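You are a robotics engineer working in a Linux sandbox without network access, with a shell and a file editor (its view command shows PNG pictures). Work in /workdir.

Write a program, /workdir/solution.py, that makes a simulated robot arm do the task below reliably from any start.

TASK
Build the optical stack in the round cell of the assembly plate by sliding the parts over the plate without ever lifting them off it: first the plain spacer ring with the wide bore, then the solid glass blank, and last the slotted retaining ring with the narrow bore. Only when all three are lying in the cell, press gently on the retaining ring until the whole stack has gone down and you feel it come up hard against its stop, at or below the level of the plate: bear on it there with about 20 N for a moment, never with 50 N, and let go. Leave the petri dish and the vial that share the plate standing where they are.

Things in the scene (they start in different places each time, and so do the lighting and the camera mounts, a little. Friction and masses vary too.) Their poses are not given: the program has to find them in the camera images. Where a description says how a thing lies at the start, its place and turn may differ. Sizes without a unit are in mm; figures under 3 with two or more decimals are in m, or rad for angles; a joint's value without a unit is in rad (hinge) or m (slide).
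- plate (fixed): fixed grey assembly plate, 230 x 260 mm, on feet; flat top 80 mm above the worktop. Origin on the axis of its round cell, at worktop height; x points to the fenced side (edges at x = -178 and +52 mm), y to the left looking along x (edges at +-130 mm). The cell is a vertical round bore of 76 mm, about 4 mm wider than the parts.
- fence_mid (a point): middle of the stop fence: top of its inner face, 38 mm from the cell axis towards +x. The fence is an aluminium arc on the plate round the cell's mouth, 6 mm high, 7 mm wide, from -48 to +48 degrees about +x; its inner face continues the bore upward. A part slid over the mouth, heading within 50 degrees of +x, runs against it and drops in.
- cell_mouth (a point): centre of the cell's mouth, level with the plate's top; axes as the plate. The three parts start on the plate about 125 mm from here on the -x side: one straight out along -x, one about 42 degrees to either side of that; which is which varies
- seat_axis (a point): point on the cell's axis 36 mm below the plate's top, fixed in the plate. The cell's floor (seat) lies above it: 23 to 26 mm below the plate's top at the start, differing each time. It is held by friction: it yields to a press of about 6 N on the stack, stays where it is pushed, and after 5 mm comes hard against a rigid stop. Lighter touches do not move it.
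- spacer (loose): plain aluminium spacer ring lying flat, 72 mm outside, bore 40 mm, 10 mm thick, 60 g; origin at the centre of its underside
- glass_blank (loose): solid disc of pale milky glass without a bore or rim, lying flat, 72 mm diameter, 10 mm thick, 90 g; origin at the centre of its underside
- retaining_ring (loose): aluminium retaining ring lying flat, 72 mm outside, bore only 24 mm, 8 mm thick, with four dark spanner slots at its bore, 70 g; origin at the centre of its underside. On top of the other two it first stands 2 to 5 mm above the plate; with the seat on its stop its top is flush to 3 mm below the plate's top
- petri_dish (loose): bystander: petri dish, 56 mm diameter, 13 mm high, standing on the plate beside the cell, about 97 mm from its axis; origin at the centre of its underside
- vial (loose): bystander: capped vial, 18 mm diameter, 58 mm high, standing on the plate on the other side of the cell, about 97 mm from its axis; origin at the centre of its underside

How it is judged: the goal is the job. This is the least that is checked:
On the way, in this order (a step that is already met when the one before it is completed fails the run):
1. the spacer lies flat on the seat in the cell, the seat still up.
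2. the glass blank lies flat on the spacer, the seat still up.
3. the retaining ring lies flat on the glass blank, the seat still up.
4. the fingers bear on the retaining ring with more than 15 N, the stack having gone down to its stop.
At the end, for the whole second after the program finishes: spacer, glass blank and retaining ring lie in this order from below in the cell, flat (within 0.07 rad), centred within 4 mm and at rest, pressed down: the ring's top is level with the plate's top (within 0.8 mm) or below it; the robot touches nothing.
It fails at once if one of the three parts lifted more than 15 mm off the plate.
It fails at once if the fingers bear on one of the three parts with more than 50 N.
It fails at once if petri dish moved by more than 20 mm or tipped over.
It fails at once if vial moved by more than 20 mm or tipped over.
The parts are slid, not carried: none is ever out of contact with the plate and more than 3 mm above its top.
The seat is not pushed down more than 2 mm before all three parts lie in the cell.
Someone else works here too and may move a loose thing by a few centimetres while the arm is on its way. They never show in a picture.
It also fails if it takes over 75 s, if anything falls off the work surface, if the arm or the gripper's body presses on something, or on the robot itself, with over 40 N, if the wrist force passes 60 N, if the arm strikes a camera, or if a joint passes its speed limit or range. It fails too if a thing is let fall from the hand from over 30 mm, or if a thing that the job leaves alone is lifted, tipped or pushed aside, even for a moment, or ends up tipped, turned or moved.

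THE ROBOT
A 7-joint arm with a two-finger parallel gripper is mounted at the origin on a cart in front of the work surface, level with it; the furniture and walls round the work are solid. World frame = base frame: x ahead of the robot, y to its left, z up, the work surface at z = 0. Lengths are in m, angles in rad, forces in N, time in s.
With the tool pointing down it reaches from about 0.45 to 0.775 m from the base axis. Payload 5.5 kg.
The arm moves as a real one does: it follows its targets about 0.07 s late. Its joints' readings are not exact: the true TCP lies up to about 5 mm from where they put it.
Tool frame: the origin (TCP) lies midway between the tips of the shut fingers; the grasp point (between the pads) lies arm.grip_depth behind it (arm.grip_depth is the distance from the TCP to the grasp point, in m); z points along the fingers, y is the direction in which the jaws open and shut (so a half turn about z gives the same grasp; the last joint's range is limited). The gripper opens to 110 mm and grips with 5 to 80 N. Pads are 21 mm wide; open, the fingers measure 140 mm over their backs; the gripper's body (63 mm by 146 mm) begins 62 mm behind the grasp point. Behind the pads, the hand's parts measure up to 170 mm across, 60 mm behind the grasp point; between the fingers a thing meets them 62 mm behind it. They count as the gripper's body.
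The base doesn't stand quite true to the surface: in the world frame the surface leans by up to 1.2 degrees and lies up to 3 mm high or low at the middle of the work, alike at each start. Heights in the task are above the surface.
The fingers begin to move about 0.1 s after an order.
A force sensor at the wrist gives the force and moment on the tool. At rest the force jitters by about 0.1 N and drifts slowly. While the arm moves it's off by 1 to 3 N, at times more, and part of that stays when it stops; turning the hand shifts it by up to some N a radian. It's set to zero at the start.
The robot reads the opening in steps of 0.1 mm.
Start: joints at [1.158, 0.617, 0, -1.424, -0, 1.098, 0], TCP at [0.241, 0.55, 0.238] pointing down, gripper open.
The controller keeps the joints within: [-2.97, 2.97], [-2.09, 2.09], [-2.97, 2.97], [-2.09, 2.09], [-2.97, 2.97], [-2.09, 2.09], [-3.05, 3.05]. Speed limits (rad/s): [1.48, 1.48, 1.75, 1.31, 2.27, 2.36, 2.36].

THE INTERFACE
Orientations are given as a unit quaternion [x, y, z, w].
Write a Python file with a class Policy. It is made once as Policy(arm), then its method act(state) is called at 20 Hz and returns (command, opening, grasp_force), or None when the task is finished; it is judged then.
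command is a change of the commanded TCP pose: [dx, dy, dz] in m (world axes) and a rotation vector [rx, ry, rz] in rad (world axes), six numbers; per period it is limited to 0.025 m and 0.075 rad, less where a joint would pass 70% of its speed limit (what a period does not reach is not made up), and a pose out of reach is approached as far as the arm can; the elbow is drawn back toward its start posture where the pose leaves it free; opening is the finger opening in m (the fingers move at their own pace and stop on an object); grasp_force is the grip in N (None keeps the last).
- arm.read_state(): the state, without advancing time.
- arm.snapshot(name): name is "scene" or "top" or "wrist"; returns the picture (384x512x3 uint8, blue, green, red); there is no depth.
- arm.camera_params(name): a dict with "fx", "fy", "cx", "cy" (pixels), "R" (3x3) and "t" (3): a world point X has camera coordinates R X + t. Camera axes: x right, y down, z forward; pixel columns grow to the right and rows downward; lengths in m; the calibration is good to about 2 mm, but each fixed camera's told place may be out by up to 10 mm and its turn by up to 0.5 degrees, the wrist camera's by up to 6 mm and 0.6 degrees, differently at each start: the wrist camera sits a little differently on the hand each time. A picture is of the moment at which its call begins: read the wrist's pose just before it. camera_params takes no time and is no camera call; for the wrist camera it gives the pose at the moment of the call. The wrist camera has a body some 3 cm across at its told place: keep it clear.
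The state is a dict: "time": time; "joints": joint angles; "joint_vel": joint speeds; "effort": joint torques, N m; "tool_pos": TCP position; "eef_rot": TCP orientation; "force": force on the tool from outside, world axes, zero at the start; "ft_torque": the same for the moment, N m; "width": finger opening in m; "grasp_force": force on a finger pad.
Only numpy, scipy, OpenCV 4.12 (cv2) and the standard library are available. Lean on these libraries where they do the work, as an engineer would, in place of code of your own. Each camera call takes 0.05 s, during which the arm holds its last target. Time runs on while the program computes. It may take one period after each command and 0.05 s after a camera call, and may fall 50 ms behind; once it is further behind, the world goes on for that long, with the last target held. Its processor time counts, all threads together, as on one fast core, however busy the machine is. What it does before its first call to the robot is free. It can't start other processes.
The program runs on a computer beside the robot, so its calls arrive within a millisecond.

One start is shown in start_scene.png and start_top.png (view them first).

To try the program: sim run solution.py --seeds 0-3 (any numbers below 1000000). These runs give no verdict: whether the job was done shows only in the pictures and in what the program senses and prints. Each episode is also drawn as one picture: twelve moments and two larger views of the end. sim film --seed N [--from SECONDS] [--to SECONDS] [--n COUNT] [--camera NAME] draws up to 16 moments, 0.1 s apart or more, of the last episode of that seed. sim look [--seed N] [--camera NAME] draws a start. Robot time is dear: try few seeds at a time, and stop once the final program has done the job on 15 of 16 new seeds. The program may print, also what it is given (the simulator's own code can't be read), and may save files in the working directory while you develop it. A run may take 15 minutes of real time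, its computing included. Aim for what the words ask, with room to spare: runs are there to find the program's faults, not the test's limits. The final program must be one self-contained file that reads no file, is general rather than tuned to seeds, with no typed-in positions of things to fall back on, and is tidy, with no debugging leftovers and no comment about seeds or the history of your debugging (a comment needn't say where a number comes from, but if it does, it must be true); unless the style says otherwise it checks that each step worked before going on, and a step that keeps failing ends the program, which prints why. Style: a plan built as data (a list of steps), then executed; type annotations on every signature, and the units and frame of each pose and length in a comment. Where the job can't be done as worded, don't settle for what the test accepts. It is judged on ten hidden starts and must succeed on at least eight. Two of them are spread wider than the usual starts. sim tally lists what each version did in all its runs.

```bash
cd /workdir; ls -la; sim --help; nproc; python3 -c "import cv2,scipy;print(cv2.__version__,scipy.__version__)"
```

View /workdir/start_scene.png

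View /workdir/start_top.png

```text
total 656
drwxr-xr-x  3 agent agent   4096 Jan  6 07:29 .
drwxr-xr-x 23 root  root    4096 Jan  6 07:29 ..
drwxr-xr-x  2 agent agent   4096 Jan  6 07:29 pics
-rw-r--r--  1 agent agent 353988 Jan  1  1970 start_scene.png
-rw-r--r--  1 agent agent 302878 Jan  1  1970 start_top.png
usage: sim [-h] {run,look,film,tally} ...

positional arguments:
  {run,look,film,tally}

options:
  -h, --help            show this help message and exit
4
4.12.0 1.16.1
```

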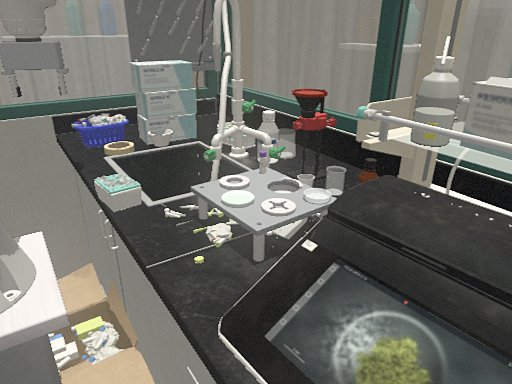

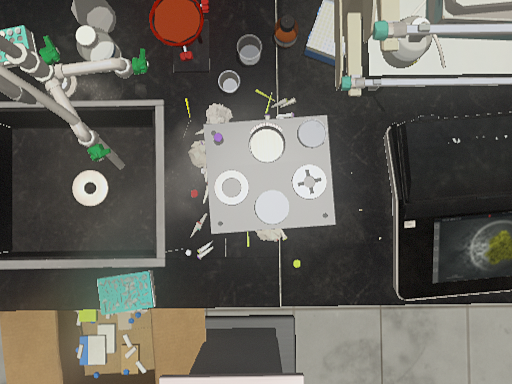

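```bash
cd /workdir; sim run --help; sim look --help; sim film --help; sim tally; ls pics; for s in 0 1 2; do sim look --seed $s; done; ls pics
```

```text
usage: sim run [-h] [--seeds SEEDS] [--film] program

positional arguments:
  program

options:
  -h, --help     show this help message and exit
  --seeds SEEDS
  --film
usage: sim look [-h] [--seed SEED] [--camera CAMERA]

options:
  -h, --help       show this help message and exit
  --seed SEED
  --camera CAMERA
usage: sim film [-h] [--seed SEED] [--from START] [--to STOP] [--n N]
                [--camera CAMERA]

options:
  -h, --help       show this help message and exit
  --seed SEED
  --from START
  --to STOP
  --n N
  --camera CAMERA
no runs yet
picture: /workdir/pics/look_1.png
picture: /workdir/pics/look_2.png
picture: /workdir/pics/look_3.png
look_1.png
look_2.png
look_3.png
```

View /workdir/pics/look_1.png

View /workdir/pics/look_2.png

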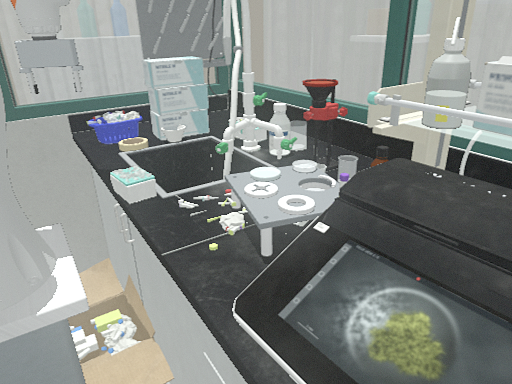

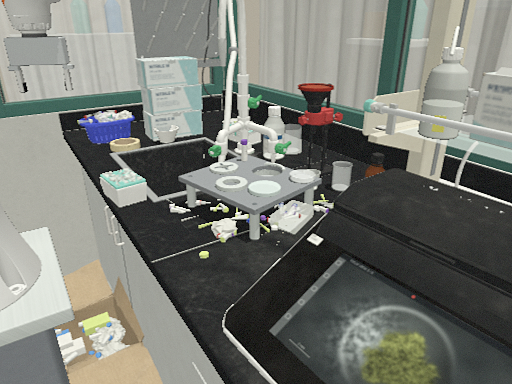

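```bash
cd /workdir; mkdir -p data; cat > probe.py <<'E'
import numpy as np, cv2, pickle, os, time
class Policy:
    def __init__(s, arm):
        s.arm=arm
    def act(s, st):
        a=s.arm
        d={'st':st}
        for c in ('top','scene','wrist'):
            d[c+'_p']=a.camera_params(c); d[c]=a.snapshot(c)
        n=len([f for f in os.listdir('/workdir/data') if f.startswith('p0_')])
        pickle.dump(d,open(f'/workdir/data/p0_{n}_{os.getpid()}.pkl','wb'))
        np.set_printoptions(precision=4,suppress=True)
        print(n,os.getpid(),a.grip_depth, [x for x in dir(a) if not x.startswith('_')]); print(st)
        for c in ('top','scene','wrist'):
            p=d[c+'_p']; print(c,p, -np.array(p['R']).T@p['t'])
        return None
E
sim run probe.py --seeds 0-7 | head -90; ls data pics
```

```text
seed 0: ran (1.45 s)
  peaks (forces smoothed over 0.04 s; joint_speed as a share of its limit): {'wrist_N': 0.02, 'joint_speed': 0.0}
  printed:
    1 921 0.0125 ['IKError', 'camera_params', 'grip_depth', 'read_state', 'snapshot']
    {'time': 0.0, 'joints': array([ 1.158 ,  0.6173,  0.    , -1.4244,  0.    ,  1.0983,  0.    ]), 'joint_vel': array([-0.0009, -0.0004, -0.0007, -0.    ,  0.0004,  0.0016,  0.0002]), 'effort': array([ -0.1864, -59.8923,  -0.5524,  24.7571,  -0.6552,  -0.0149,
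             0.0082]), 'tool_pos': array([0.2407, 0.5496, 0.2375]), 'eef_rot': array([-0.5472,  0.837 ,  0.0004,  0.0007]), 'force': array([0., 0., 0.]), 'ft_torque': array([-0.0014, -0.0009, -0.0021]), 'grasp_force': 0.0, 'width': 0.11055000000000001}
    top {'fx': 638.3790536791903, 'fy': 638.3790536791903, 'cx': 262.64545887539964, 'cy': 196.0295718783639, 'R': array([[-0.0001, -1.    ,  0.0079],
           [-0.999 , -0.0002, -0.0446],
           [ 0.0446, -0.0079, -0.999 ]]), 't': array([-0.0566,  0.568 ,  1.3687])} [ 0.5064 -0.0457  1.393 ]
    scene {'fx': 381.58715315056764, 'fy': 381.58715315056764, 'cx': 254.97675911610267, 'cy': 187.69189287749285, 'R': array([[ 0.8416, -0.539 , -0.0341],
           [-0.2455, -0.3255, -0.9131],
           [ 0.4811,  0.7769, -0.4063]]), 't': array([-0.4982,  0.1779,  0.7049])} [ 0.1239 -0.7582  0.4319]
    wrist {'fx': 285.8618246656273, 'fy': 285.8618246656273, 'cx': 254.31512020455784, 'cy': 193.87211468188676, 'R': array([[ 0.9155, -0.4024,  0.0008],
           [-0.385 , -0.8753,  0.2927],
           [-0.117 , -0.2682, -0.9562]]), 't': array([-0.0227,  0.5359,  0.5571])} [0.2923 0.6094 0.3759]
seed 1: ran (1.45 s)
  peaks (forces smoothed over 0.04 s; joint_speed as a share of its limit): {'wrist_N': 0.02, 'joint_speed': 0.0}
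  printed:
    0 924 0.0125 ['IKError', 'camera_params', 'grip_depth', 'read_state', 'snapshot']
    {'time': 0.0, 'joints': array([ 1.158 ,  0.6173,  0.    , -1.4244,  0.    ,  1.0983, -0.    ]), 'joint_vel': array([-0.0007, -0.0001,  0.0011,  0.0008,  0.0006,  0.0009,  0.0005]), 'effort': array([ -0.1852, -59.8835,  -0.5482,  24.7677,  -0.6473,  -0.0114,
             0.008 ]), 'tool_pos': array([0.2407, 0.5496, 0.2375]), 'eef_rot': array([-0.5472,  0.837 ,  0.0004,  0.0007]), 'force': array([0., 0., 0.]), 'ft_torque': array([ 0.0021, -0.0049,  0.0014]), 'grasp_force': 0.0, 'width': 0.11055000000000001}
    top {'fx': 638.3790536791903, 'fy': 638.3790536791903, 'cx': 262.64545887539964, 'cy': 196.0295718783639, 'R': array([[-0.0191, -0.9998,  0.0102],
           [-0.9996,  0.0189, -0.0205],
           [ 0.0203, -0.0106, -0.9997]]), 't': array([-0.0596,  0.5305,  1.3743])} [ 0.5012 -0.055   1.3855]
    scene {'fx': 381.58715315056764, 'fy': 381.58715315056764, 'cx': 254.97675911610267, 'cy': 187.69189287749285, 'R': array([[ 0.8408, -0.5413, -0.0046],
           [-0.2245, -0.3409, -0.9129],
           [ 0.4926,  0.7686, -0.4082]]), 't': array([-0.5171,  0.173 ,  0.6736])} [ 0.1417 -0.7387  0.4305]
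    wrist {'fx': 285.8618246656273, 'fy': 285.8618246656273, 'cx': 254.31512020455784, 'cy': 193.87211468188676, 'R': array([[ 0.9155, -0.4024,  0.0008],
           [-0.385 , -0.8753,  0.2927],
           [-0.117 , -0.2682, -0.9562]]), 't': array([-0.0227,  0.5359,  0.5571])} [0.2923 0.6094 0.3759]
seed 2: ran (1.45 s)
  peaks (forces smoothed over 0.04 s; joint_speed as a share of its limit): {'wrist_N': 0.02, 'joint_speed': 0.0}
  printed:
    2 922 0.0125 ['IKError', 'camera_params', 'grip_depth', 'read_state', 'snapshot']
    {'time': 0.0, 'joints': array([ 1.158 ,  0.6173,  0.    , -1.4244, -0.    ,  1.0983,  0.    ]), 'joint_vel': array([ 0.0006,  0.0003,  0.0006, -0.0007,  0.0004,  0.0005,  0.0002]), 'effort': array([ -0.1866, -59.8916,  -0.5614,  24.757 ,  -0.6528,  -0.0143,
            -0.0014]), 'tool_pos': array([0.2407, 0.5496, 0.2375]), 'eef_rot': array([-0.5472,  0.837 ,  0.0004,  0.0007]), 'force': array([0., 0., 0.]), 'ft_torque': array([ 0.0005,  0.0028, -0.0015]), 'grasp_force': 0.0, 'width': 0.11055000000000001}
    top {'fx': 638.3790536791903, 'fy': 638.3790536791903, 'cx': 262.64545887539964, 'cy': 196.0295718783639, 'R': array([[-0.0301, -0.9995,  0.0015],
           [-0.9986,  0.03  , -0.0444],
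           [ 0.0443, -0.0028, -0.999 ]]), 't': array([-0.0515,  0.5554,  1.3956])} [ 0.4912 -0.0642  1.4189]
    scene {'fx': 381.58715315056764, 'fy': 381.58715315056764, 'cx': 254.97675911610267, 'cy': 187.69189287749285, 'R': array([[ 0.8447, -0.5352,  0.0011],
           [-0.222 , -0.3523, -0.9092],
           [ 0.487 ,  0.7678, -0.4164]]), 't': array([-0.5043,  0.157 ,  0.7042])} [ 0.1179 -0.7553  0.4365]
    wrist {'fx': 285.8618246656273, 'fy': 285.8618246656273, 'cx': 254.31512020455784, 'cy': 193.87211468188676, 'R': array([[ 0.9155, -0.4024,  0.0008],
           [-0.385 , -0.8753,  0.2927],
           [-0.117 , -0.2682, -0.9562]]), 't': array([-0.0227,  0.5359,  0.5571])} [0.2923 0.6094 0.3759]
seed 3: ran (1.45 s)
  peaks (forces smoothed over 0.04 s; joint_speed as a share of its limit): {'wrist_N': 0.02, 'joint_speed': 0.0}
  printed:
    3 923 0.0125 ['IKError', 'camera_params', 'grip_depth', 'read_state', 'snapshot']
    {'time': 0.0, 'joints': array([ 1.158 ,  0.6173, -0.    , -1.4244,  0.    ,  1.0983,  0.    ]), 'joint_vel': array([ 0.0001,  0.0005, -0.0001, -0.0005,  0.    , -0.0003,  0.0001]), 'effort': array([ -0.1776, -59.8878,  -0.5568,  24.7489,  -0.653 ,  -0.0091,
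             0.0099]), 'tool_pos': array([0.2407, 0.5496, 0.2375]), 'eef_rot': array([-0.5472,  0.837 ,  0.0004,  0.0007]), 'force': array([0., 0., 0.]), 'ft_torque': array([-0.0014, -0.002 , -0.003 ]), 'grasp_force': 0.0, 'width': 0.11055000000000001}
    top {'fx': 638.3790536791903, 'fy': 638.3790536791903, 'cx': 262.64545887539964, 'cy': 196.0295718783639, 'R': array([[-0.0124, -0.9999,  0.0061],
           [-0.9995,  0.0122, -0.0282],
           [ 0.0281, -0.0065, -0.9996]]), 't': array([-0.0668,  0.5464,  1.3977])} [ 0.506  -0.0644  1.4129]
    scene {'fx': 381.58715315056764, 'fy': 381.58715315056764, 'cx': 254.97675911610267, 'cy': 187.69189287749285, 'R': array([[ 0.8603, -0.5092,  0.024 ],
           [-0.1894, -0.3629, -0.9124],
           [ 0.4733,  0.7804, -0.4086]]), 't': array([-0.4996,  0.1572,  0.6988])} [ 0.1288 -0.7427  0.4409]
    wrist {'fx': 285.8618246656273, 'fy': 285.8618246656273, 'cx': 254.31512020455784, 'cy': 193.87211468188676, 'R': array([[ 0.9155, -0.4024,  0.0008],
           [-0.385 , -0.8753,  0.2927],
           [-0.117 , -0.2682, -0.9562]]), 't': array([-0.0227,  0.5359,  0.5571])} [0.2923 0.6094 0.3759]
seed 4: ran (1.45 s)
  peaks (forces smoothed over 0.04 s; joint_speed as a share of its limit): {'wrist_N': 0.02, 'joint_speed': 0.0}
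  printed:
    6 953 0.0125 ['IKError', 'camera_params', 'grip_depth', 'read_state', 'snapshot']
    {'time': 0.0, 'joints': array([ 1.158 ,  0.6173,  0.    , -1.4244,  0.    ,  1.0983, -0.    ]), 'joint_vel': array([-0.0002, -0.0004, -0.0003,  0.0002,  0.0004,  0.0001,  0.    ]), 'effort': array([ -0.1834, -59.8988,  -0.56  ,  24.7587,  -0.6571,  -0.0026,
            -0.0036]), 'tool_pos': array([0.2407, 0.5496, 0.2375]), 'eef_rot': array([-0.5472,  0.837 ,  0.0004,  0.0007]), 'force': array([0., 0., 0.]), 'ft_torque': array([ 0.0056, -0.004 ,  0.006 ]), 'grasp_force': 0.0, 'width': 0.11055000000000001}
    top {'fx': 638.3790536791903, 'fy': 638.3790536791903, 'cx': 262.64545887539964, 'cy': 196.0295718783639, 'R': array([[-0.0355, -0.9993,  0.0131],
           [-0.9983,  0.0349, -0.0473],
           [ 0.0468, -0.0147, -0.9988]]), 't': array([-0.0575,  0.5705,  1.3542])} [ 0.5042 -0.0574  1.3803]
    scene {'fx': 381.58715315056764, 'fy': 381.58715315056764, 'cx': 254.97675911610267, 'cy': 187.69189287749285, 'R': array([[ 0.8419, -0.5397,  0.0007],
           [-0.2392, -0.3742, -0.896 ],
           [ 0.4838,  0.7541, -0.4441]]), 't': array([-0.5095,  0.1663,  0.6898])} [ 0.135  -0.733   0.4557]
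    wrist {'fx': 285.8618246656273, 'fy': 285.8618246656273, 'cx': 254.31512020455784, 'cy': 193.87211468188676, 'R': array([[ 0.9155, -0.4024,  0.0008],
           [-0.385 , -0.8753,  0.2927],
           [-0.117 , -0.2682, -0.9562]]), 't': array([-0.0227,  0.5359,  0.5571])} [0.2923 0.6094 0.3759]
seed 5: ran (1.45 s)
  peaks (forces smoothed over 0.04 s; joint_speed as a share of its limit): {'wrist_N': 0.02, 'joint_speed': 0.0}
  printed:
    4 956 0.0125 ['IKError', 'camera_params', 'grip_depth', 'read_state', 'snapshot']
    {'time': 0.0, 'joints': array([ 1.158 ,  0.6173,  0.    , -1.4244,  0.    ,  1.0983, -0.    ]), 'joint_vel': array([-0.0004, -0.0009,  0.0004, -0.    ,  0.0004, -0.0009, -0.0005]), 'effort': array([ -0.1797, -59.9009,  -0.5519,  24.7449,  -0.6587,  -0.0165,
             0.0118]), 'tool_pos': array([0.2407, 0.5496, 0.2375]), 'eef_rot': array([-0.5472,  0.837 ,  0.0004,  0.0007]), 'force': array([0., 0., 0.]), 'ft_torque': array([-0.0005,  0.0013,  0.002 ]), 'grasp_force': 0.0, 'width': 0.11055000000000001}
    top {'fx': 638.3790536791903, 'fy': 638.3790536791903, 'cx': 262.64545887539964, 'cy': 196.0295718783639, 'R': array([[-0.0225, -0.9997,  0.0095],
           [-0.9983,  0.022 , -0.054 ],
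           [ 0.0538, -0.0107, -0.9985]]), 't': array([-0.0603,  0.5567,  1.3831])} [ 0.4801 -0.0577  1.4116]
    scene {'fx': 381.58715315056764, 'fy': 381.58715315056764, 'cx': 254.97675911610267, 'cy': 187.69189287749285, 'R': array([[ 0.8317, -0.5551, -0.0147],
           [-0.2269, -0.3156, -0.9214],
           [ 0.5068,  0.7696, -0.3884]]), 't': array([-0.5081,  0.1977,  0.6606])} [ 0.1327 -0.728   0.4312]
    wrist {'fx': 285.8618246656273, 'fy': 285.8618246656273, 'cx': 254.31512020455784, 'cy': 193.87211468188676, 'R': array([[ 0.9155, -0.4024,  0.0008],
           [-0.385 , -0.8753,  0.2927],
           [-0.117 , -0.2682, -0.9562]]), 't': array([-0.0227,  0.5359,  0.5571])} [0.2923 0.6094 0.3759]
data:
p0_0_924.pkl
p0_1_921.pkl
p0_2_922.pkl
p0_3_923.pkl
p0_4_956.pkl
p0_5_959.pkl
p0_6_953.pkl
p0_7_962.pkl

pics:
look_1.png
look_2.png
look_3.png
```

```bash
cd /workdir; cat > v.py <<'E'
import pickle,glob,cv2,numpy as np
fs=sorted(glob.glob('data/p0_*'))
ims=[pickle.load(open(f,'rb')) for f in fs]
t=[cv2.resize(d['top'][70:280,160:380],None,fx=2,fy=2,interpolation=cv2.INTER_CUBIC) for d in ims]
cv2.imwrite('m.png',np.vstack([np.hstack(t[:4]),np.hstack(t[4:])]))
cv2.imwrite('m2.png',np.hstack([cv2.resize(ims[0][c],None,fx=1.7,fy=1.7) for c in ('wrist','scene')]))
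E
python3 v.py
```

View /workdir/m.png

View /workdir/m2.png

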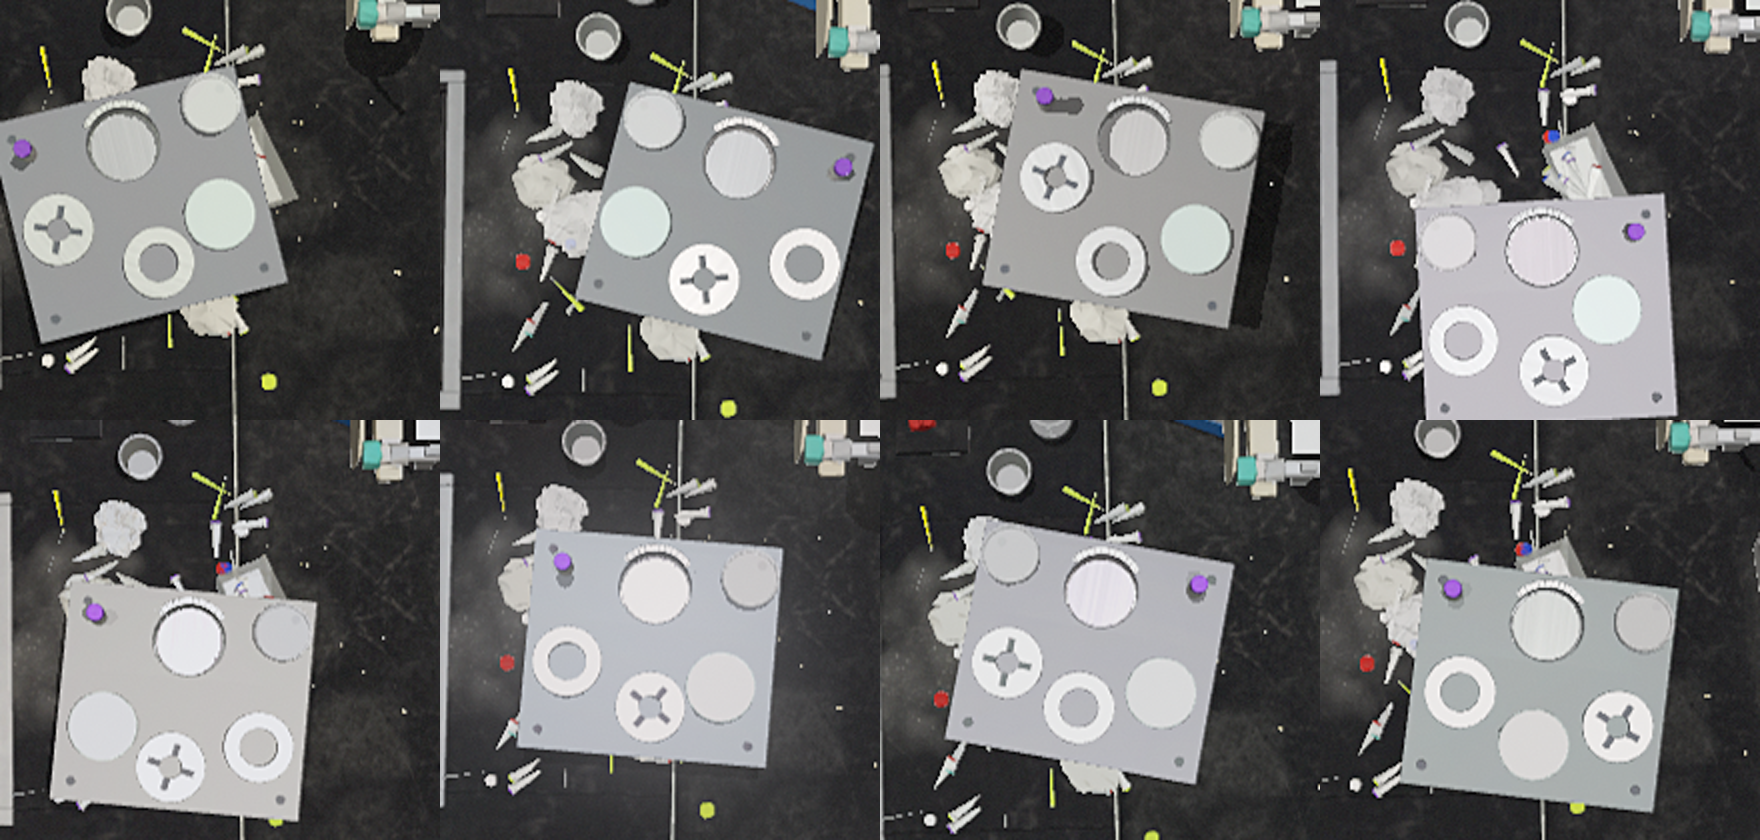

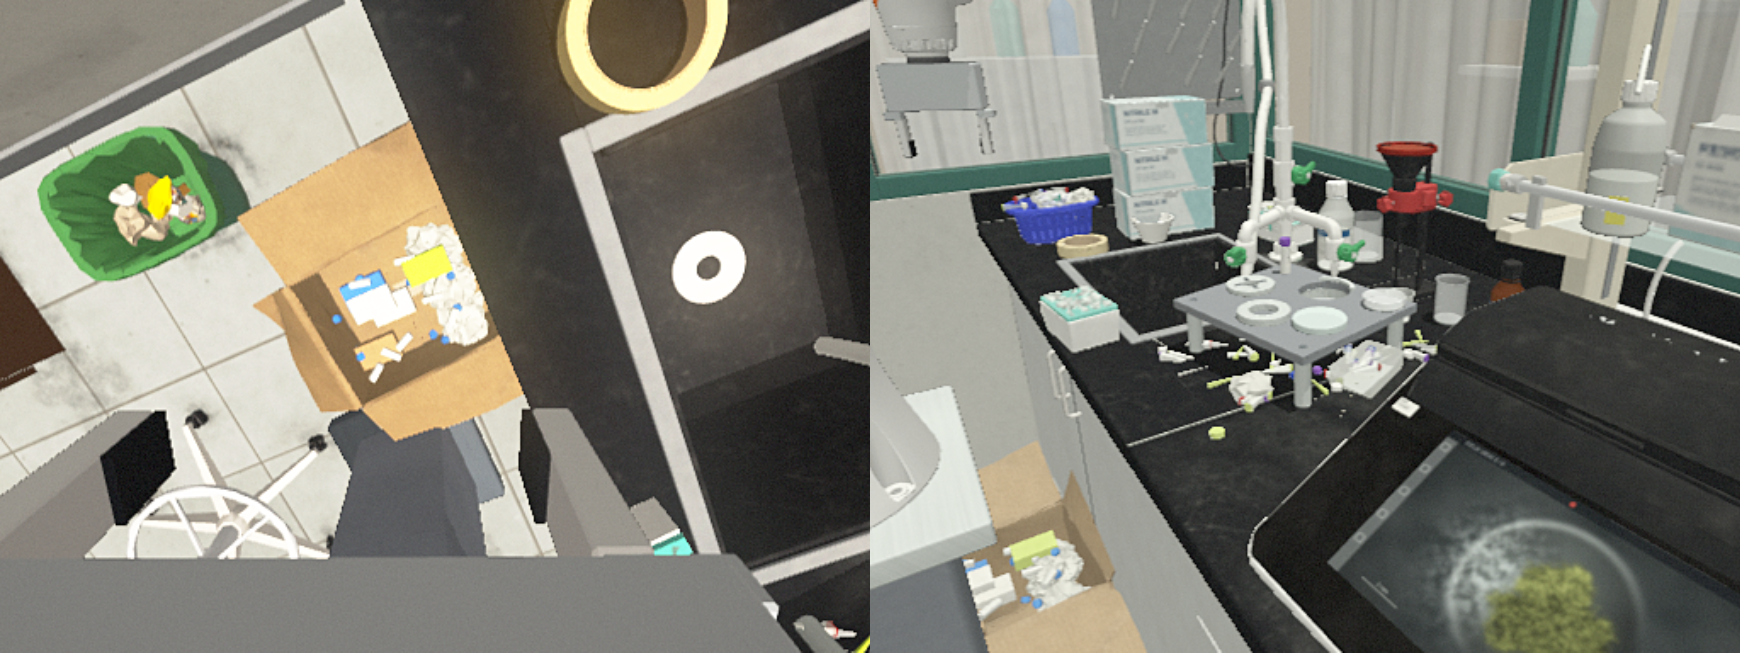

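```bash
cd /workdir; cat > t1.py <<'E'
import pickle,glob,cv2,numpy as np,time
def proj(p,X):
    c=X@np.array(p['R']).T+p['t']; return np.stack([p['fx']*c[...,0]/c[...,2]+p['cx'],p['fy']*c[...,1]/c[...,2]+p['cy']],-1)
def find_plate(img,p):
    res=0.004
    xs=np.arange(0.2,0.95,res); ys=np.arange(-0.45,0.45,res)
    X=np.stack([*np.meshgrid(xs,ys),np.full((len(ys),len(xs)),0.08)],-1)
    uv=proj(p,X).astype(np.float32)
    g=cv2.remap(cv2.cvtColor(img,cv2.COLOR_BGR2GRAY),uv,None,cv2.INTER_LINEAR)
    th,b=cv2.threshold(g,0,1,cv2.THRESH_OTSU); b=b.astype(np.float32)
    n=50; a=np.arange(-n,n+1)*res; u,v=np.meshgrid(a,a); best=(-1e9,)
    for yaw in np.radians(np.arange(-44,45,2)):
        x=u*np.cos(yaw)+v*np.sin(yaw); y=-u*np.sin(yaw)+v*np.cos(yaw)
        d=np.maximum(abs(x)-.115,abs(y)-.13)
        ins=d<0; out=(d>0)&(d<.02)
        T=(ins/ins.sum()-0.5*out/out.sum()).astype(np.float32)
        _,s,_,l=cv2.minMaxLoc(cv2.matchTemplate(b,T,cv2.TM_CCORR))
        if s>best[0]: best=(s,yaw,xs[l[0]+n]+.063*np.cos(yaw),ys[l[1]+n]+.063*np.sin(yaw),th)
    return best
if __name__=='__main__':
  for f in sorted(glob.glob('data/p0_*')):
    d=pickle.load(open(f,'rb')); t=time.time(); b=find_plate(d['top'],d['top_p']); print(f,np.round(b,3),np.degrees(b[1]),time.time()-t, np.hypot(b[2]-.17*np.cos(b[1]),b[3]-.17*np.sin(b[1])))
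  d=pickle.load(open('data/p0_0_924.pkl','rb'))
  cv2.imwrite('m.png',np.hstack([cv2.resize(d[c],None,fx=2,fy=2,interpolation=cv2.INTER_CUBIC) for c in ('top','scene')]))
E
python3 t1.py
```

View /workdir/m.png

```text
data/p0_0_924.pkl [8.14e-01 2.09e-01 6.42e-01 1.10e-02 1.04e+02] 12.000000000000002 0.025343894958496094 0.4759562017671272
data/p0_1_921.pkl [  0.884  -0.244   0.661  -0.153 108.   ] -14.0 0.020456314086914062 0.5086871251813957
data/p0_2_922.pkl [  0.84   -0.209   0.67   -0.123 106.   ] -12.000000000000002 0.02136087417602539 0.5109305414354023
data/p0_3_923.pkl [ 8.70e-01  3.50e-02  5.43e-01 -9.20e-02  1.11e+02] 2.0 0.022614002227783203 0.38565478413247534
data/p0_4_956.pkl [ 9.14e-01 -1.05e-01  5.87e-01 -5.30e-02  1.12e+02] -6.000000000000001 0.02137303352355957 0.4190349801013952
data/p0_5_959.pkl [ 8.93e-01 -7.00e-02  6.31e-01 -9.00e-02  1.15e+02] -4.0 0.021889925003051758 0.46789881002202943
data/p0_6_953.pkl [ 8.81e-01 -2.09e-01  6.50e-01 -9.50e-02  1.12e+02] -12.000000000000002 0.017841339111328125 0.48701775815055653
data/p0_7_962.pkl [  0.89   -0.14    0.59   -0.115 109.   ] -8.0 0.020949840545654297 0.4317633932544241
```

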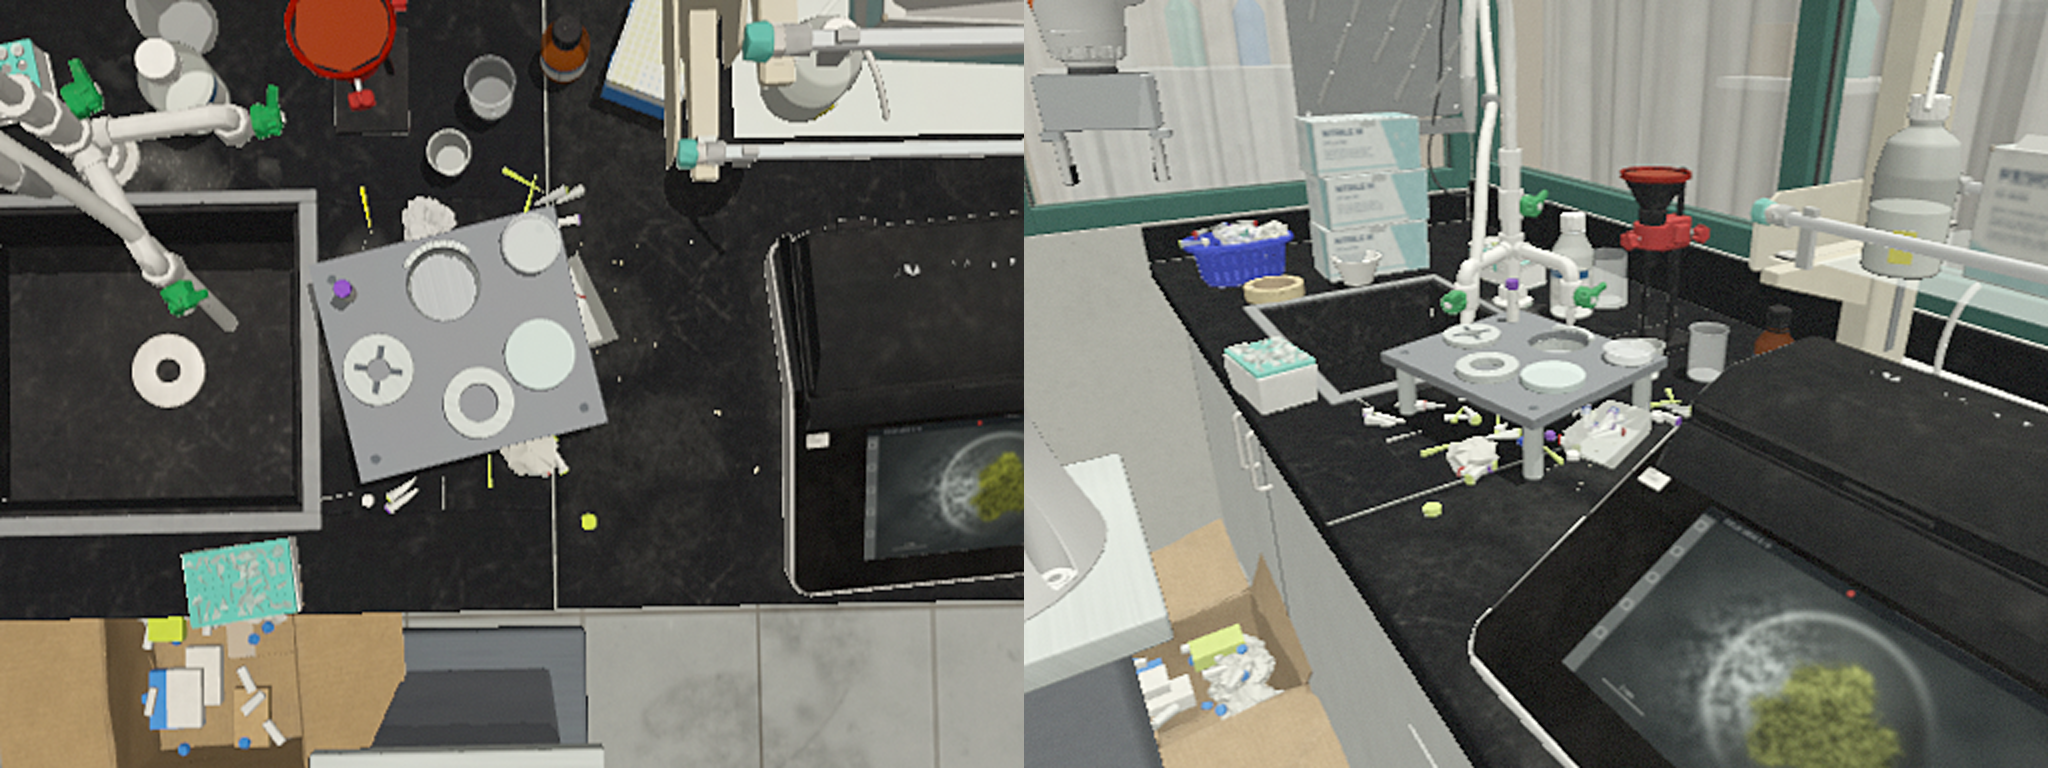

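```bash
cd /workdir; cat > probe2.py <<'E'
import numpy as np, cv2, pickle, os, time
from scipy.spatial.transform import Rotation as Rot
E
sed -n '2,/return best/p' t1.py >> probe2.py; cat >> probe2.py <<'E'
def hand(yaw,lean=0.):
    return Rot.from_euler('z',yaw)*Rot.from_euler('y',lean)*Rot.from_euler('y',np.pi)
class Policy:
    def __init__(s, arm):
        s.arm=arm; s.g=s.run(); s.open=0.11; s.log=[]; s.pics=[]
    def act(s, st):
        s.st=st; s.log.append((st['time'],*st['tool_pos'],*st['force'],*(s.p if hasattr(s,'p') else [0,0,0]),st['width'],*st['joints']))
        c=next(s.g,None)
        if c is None:
            pickle.dump((s.log,s.pics,s.b),open(f'/workdir/data/p1_{s.b[2]:.3f}.pkl','wb')); return None
        return c,s.open,10.
    def to(s,p,r):
        c=np.r_[p-s.p,(r*s.r.inv()).as_rotvec()]; s.p=p; s.r=r; return c
    def move(s,p,r,v=.25,w=.7):
        p0,r0=s.p,s.r; rv=(r*r0.inv()).as_rotvec()
        n=int(max(np.linalg.norm(p-p0)/v,np.linalg.norm(rv)/w,.25)*1.57/.05)+1
        for i in range(1,n+1):
            a=.5-.5*np.cos(np.pi*i/n); yield s.to(p0+a*(p-p0),Rot.from_rotvec(a*rv)*r0)
    def wait(s,n):
        for i in range(n): yield np.zeros(6)
    def snap(s,tag):
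        st=s.arm.read_state(); p=s.arm.camera_params('wrist'); s.pics.append((tag,st,p,s.arm.snapshot('wrist')))
        print(tag,round(st['time'],2),np.round(1e3*(st['tool_pos']-s.p),2),np.round((Rot.from_quat(st['eef_rot'])*s.r.inv()).as_rotvec(),4),np.round(st['force'],2),np.round(st['joints'],2),st['width'])
    def touch(s):
        yield from s.wait(4); f0=s.st['force'][2]
        while s.st['force'][2]-f0<3 and s.p[2]>0.065:
            yield s.to(s.p-[0,0,.0005],s.r)
        yield from s.wait(4)
        print('touch',s.st['tool_pos'],s.p,s.st['force'][2]-f0)
    def run(s):
        s.p=np.array(s.st['tool_pos']); s.r=Rot.from_quat(s.st['eef_rot'])
        b=s.b=find_plate(s.arm.snapshot('top'),s.arm.camera_params('top')); yaw=b[1]
        P=lambda x,y,z: np.array([b[2],b[3],.08])+Rot.from_euler('z',yaw).apply([x,y,z])
        yield from s.move(np.array([.42,.2,.27]),hand(.4))
        yield from s.move(P(-.09,0,.16),hand(yaw)); yield from s.wait(5); s.snap('survey')
        s.open=0.04
        yield from s.move(P(-.09,0,.10),hand(yaw)); yield from s.wait(10); s.snap('s2')
        s.open=0
        yield from s.move(P(-.063,0,.02),hand(yaw)); yield from s.wait(10); s.snap('low')
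        yield from s.touch(); s.snap('touch')
        yield from s.move(P(-.063,0,.04),hand(yaw)); s.open=.04
        for a in (-.73,0,.73):
            yield from s.move(P(-.18*np.cos(a),-.18*np.sin(a),.04),hand(yaw+a,.2 if a==0 else .1)); yield from s.wait(5); s.snap('behind')
        yield from s.move(P(-.04,0,.03),hand(yaw)); yield from s.wait(5); s.snap('cell')
E
sim run probe2.py --seeds 3-4; cat > v.py <<'E'
import pickle,glob,cv2,numpy as np
for k,f in enumerate(sorted(glob.glob('data/p1_*'))):
    log,pics,b=pickle.load(open(f,'rb'))
    t=[p[3] for p in pics]
    cv2.imwrite(f'm{k}.png',np.vstack([np.hstack(t[:4]),np.hstack(t[4:])]))
E
python3 v.py
```

View /workdir/m0.png

View /workdir/m1.png

```text
seed 3: ran (18.9 s)
  peaks (forces smoothed over 0.04 s; joint_speed as a share of its limit): {'wrist_N': 47.5, 'joint_speed': 0.36}
  printed:
    survey 4.7 [ 0.   -0.01 -0.01] [-0.  0.  0.] [-0.12 -0.19  0.26] [ 0.05  0.35 -0.31 -1.86  0.13  0.95 -0.35] 0.110014
    s2 5.65 [ 0. -0. -0.] [-0.  0.  0.] [ 0.19 -0.31 -0.16] [-0.01  0.44 -0.24 -1.91  0.14  0.81 -0.36] 0.040066000000000004
    low 6.75 [ 0. -0. -0.] [-0.  0. -0.] [ 0.18 -0.24 -0.08] [-0.07  0.63 -0.15 -1.86  0.15  0.66 -0.35] 0.000536
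    touch [ 0.48004168 -0.09401093  0.08124435] [ 0.48   -0.094   0.0805] 45.302328359825054
    touch 9.15 [ 0.04 -0.01  0.74] [ 0.0002  0.0003 -0.0001] [-12.01   2.1   45.32] [-0.13  0.66 -0.08 -1.86  0.08  0.62 -0.3 ] 0.000536
    behind 11.55 [-0.01 -0.    0.  ] [-0.  0.  0.] [-0.13 -0.87 -0.46] [ 0.15  0.5  -0.16 -2.04  0.22  0.7   0.52] 0.040066000000000004
    behind 13.55 [ 0.   -0.01 -0.  ] [-0.  0. -0.] [ 0.13 -0.24 -0.3 ] [-0.19  0.51 -0.05 -2.03 -0.04  0.8  -0.23] 0.040066000000000004
    behind 15.55 [ 0.   -0.01  0.  ] [-0. -0. -0.] [ 0.09 -0.05 -0.32] [-0.47  0.57  0.06 -1.9  -0.19  0.72 -1.04] 0.040066000000000004
    cell 17.55 [ 0. -0.  0.] [-0.  0.  0.] [-0.07 -0.59 -0.25] [-0.14  0.64 -0.05 -1.79  0.05  0.71 -0.26] 0.040066000000000004
seed 4: ran (19.0 s)
  peaks (forces smoothed over 0.04 s; joint_speed as a share of its limit): {'wrist_N': 26.02, 'joint_speed': 0.32}
  printed:
    survey 4.8 [ 0.   -0.   -0.01] [-0.  0. -0.] [ 0.06  1.25 -0.05] [ 0.03  0.56 -0.24 -1.54  0.14  1.07 -0.03] 0.110014
    s2 5.75 [ 0. -0. -0.] [ 0.  0. -0.] [ 0.24  1.32 -0.02] [-0.02  0.63 -0.16 -1.58  0.12  0.94 -0.01] 0.040066000000000004
    low 6.85 [ 0.   -0.01 -0.  ] [-0.  0. -0.] [0.04 1.26 0.14] [-0.07  0.8  -0.1  -1.52  0.1   0.83  0.  ] 0.000536
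    touch [ 0.58802933 -0.08201198  0.08110195] [ 0.588  -0.082   0.0805] 24.441589135987186
    touch 9.25 [ 0.03 -0.01  0.6 ] [ 0.      0.0002 -0.    ] [-7.87  2.56 24.74] [-0.11  0.83 -0.04 -1.52  0.04  0.79  0.04] 0.000536
    behind 11.65 [ 0. -0. -0.] [-0.  0. -0.] [0.86 1.2  0.02] [ 0.11  0.71 -0.09 -1.63  0.18  0.87  0.86] 0.040066000000000004
    behind 13.65 [-0. -0. -0.] [-0.  0. -0.] [0.39 1.3  0.07] [-0.17  0.67  0.06 -1.72 -0.02  0.95  0.1 ] 0.040066000000000004
    behind 15.65 [ 0.   -0.01  0.  ] [-0. -0. -0.] [-0.09  0.82  0.24] [-0.39  0.68  0.09 -1.68 -0.18  0.86 -0.71] 0.040066000000000004
    cell 17.65 [ 0. -0. -0.] [-0. -0.  0.] [ 0.18  1.3  -0.06] [-0.11  0.82 -0.05 -1.44  0.05  0.89  0.04] 0.040066000000000004
seed 3 drawn, picture: /workdir/pics/film_10_3.png
seed 4 drawn, picture: /workdir/pics/film_10_4.png
2 run
```

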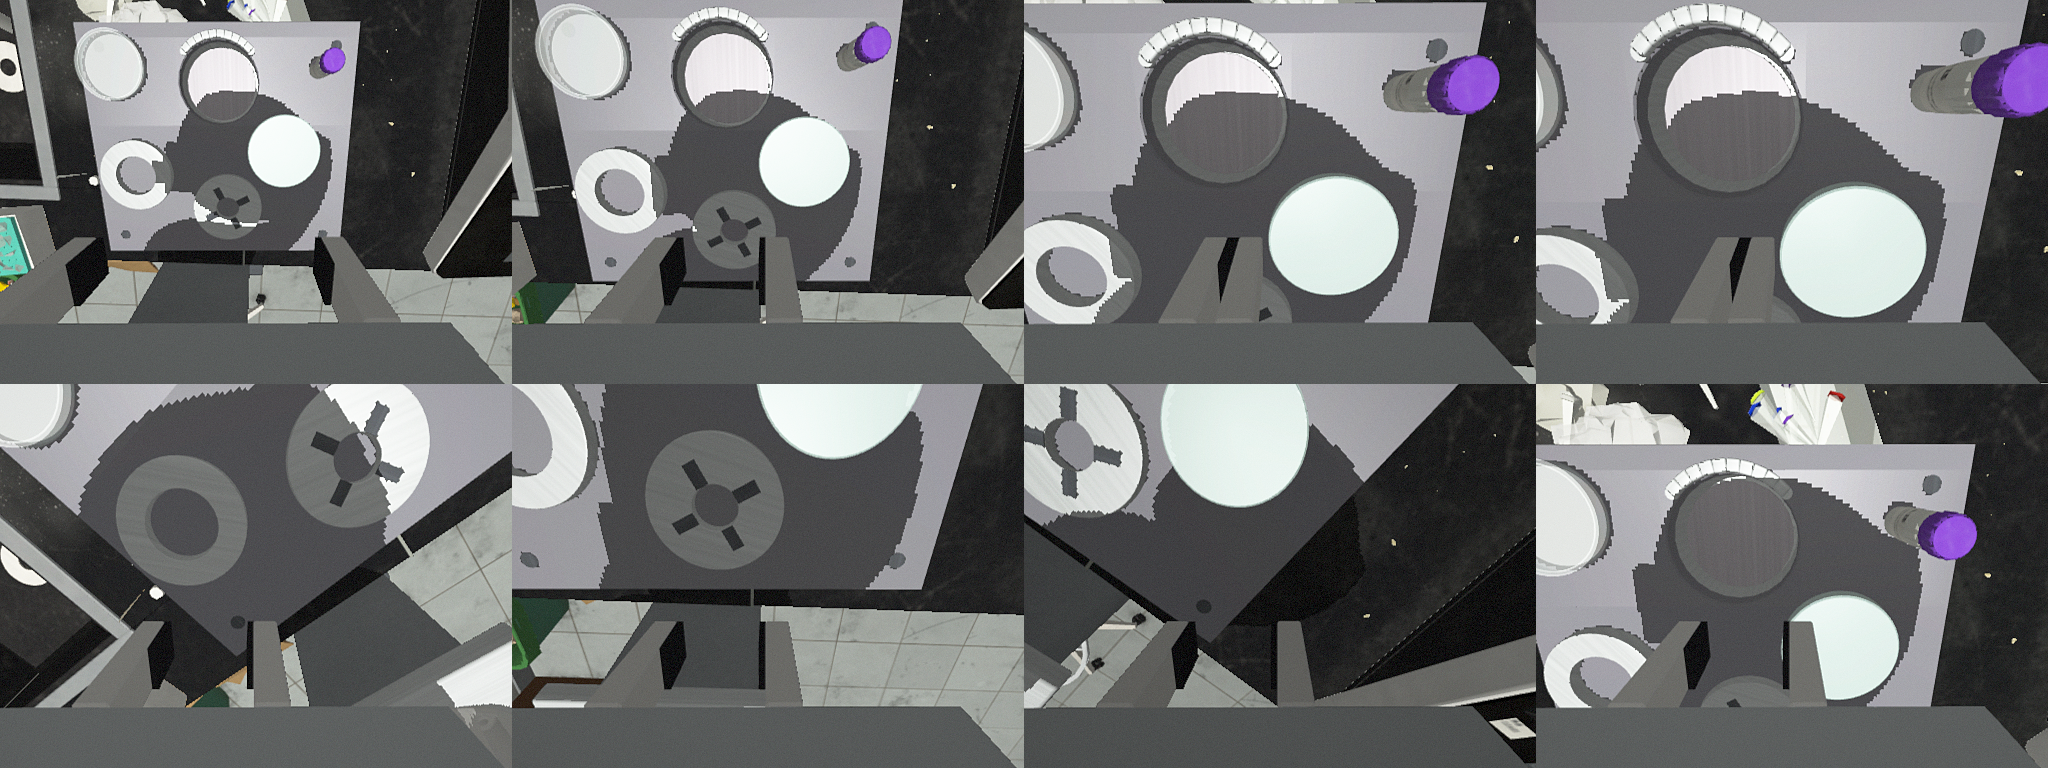

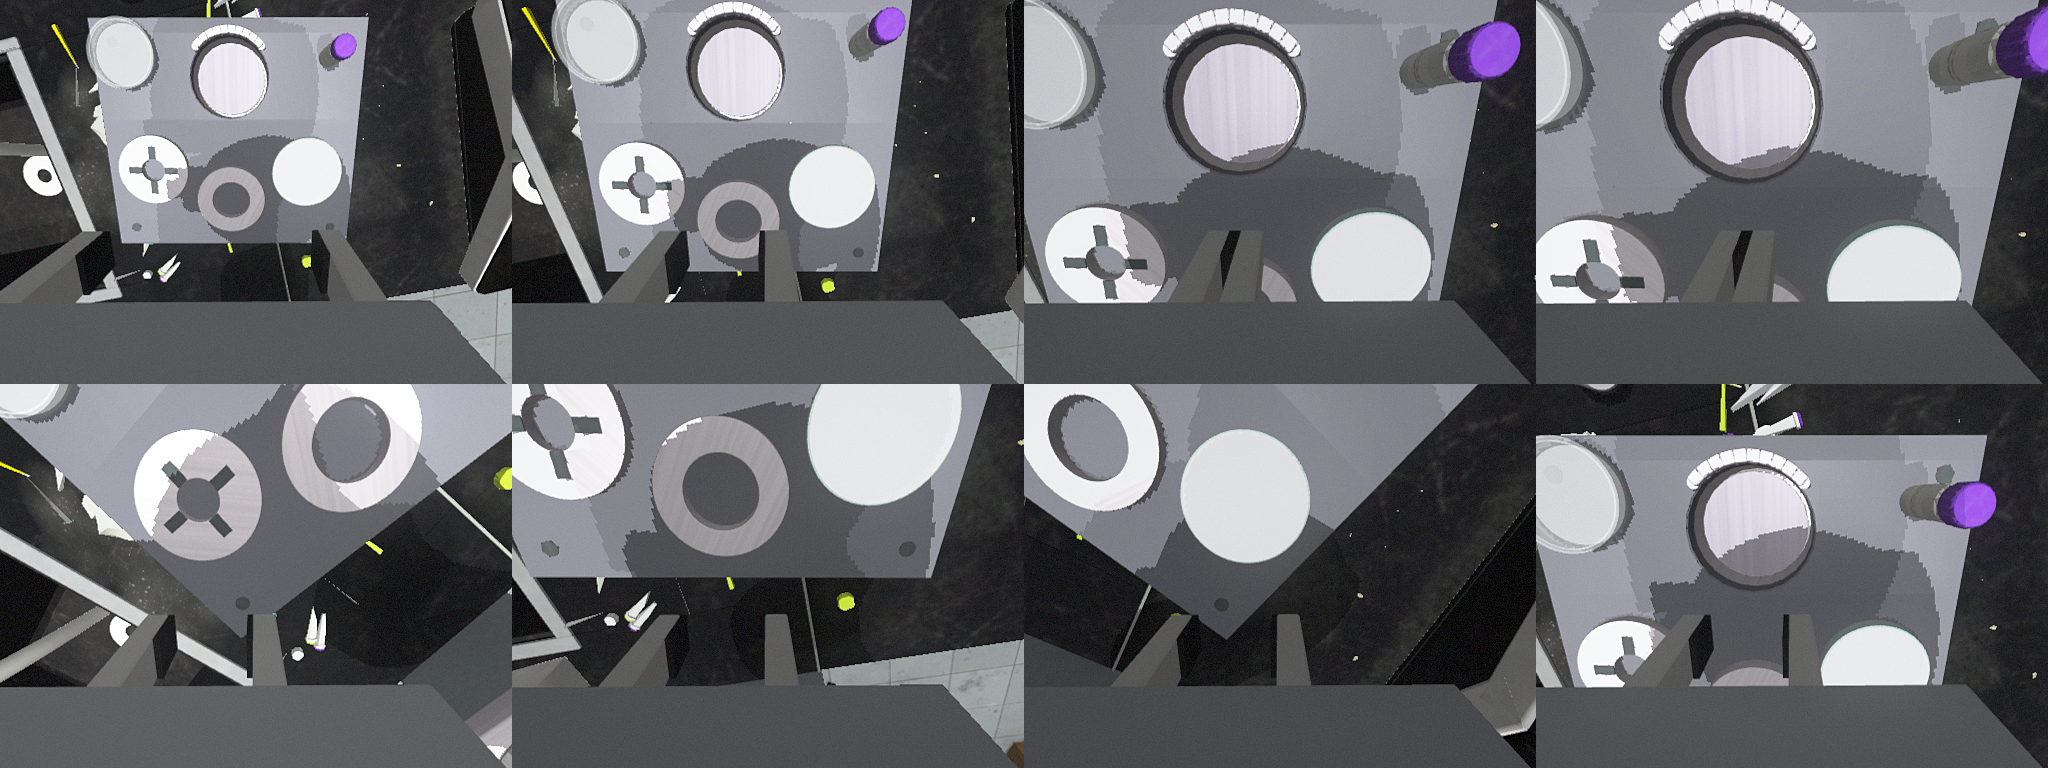

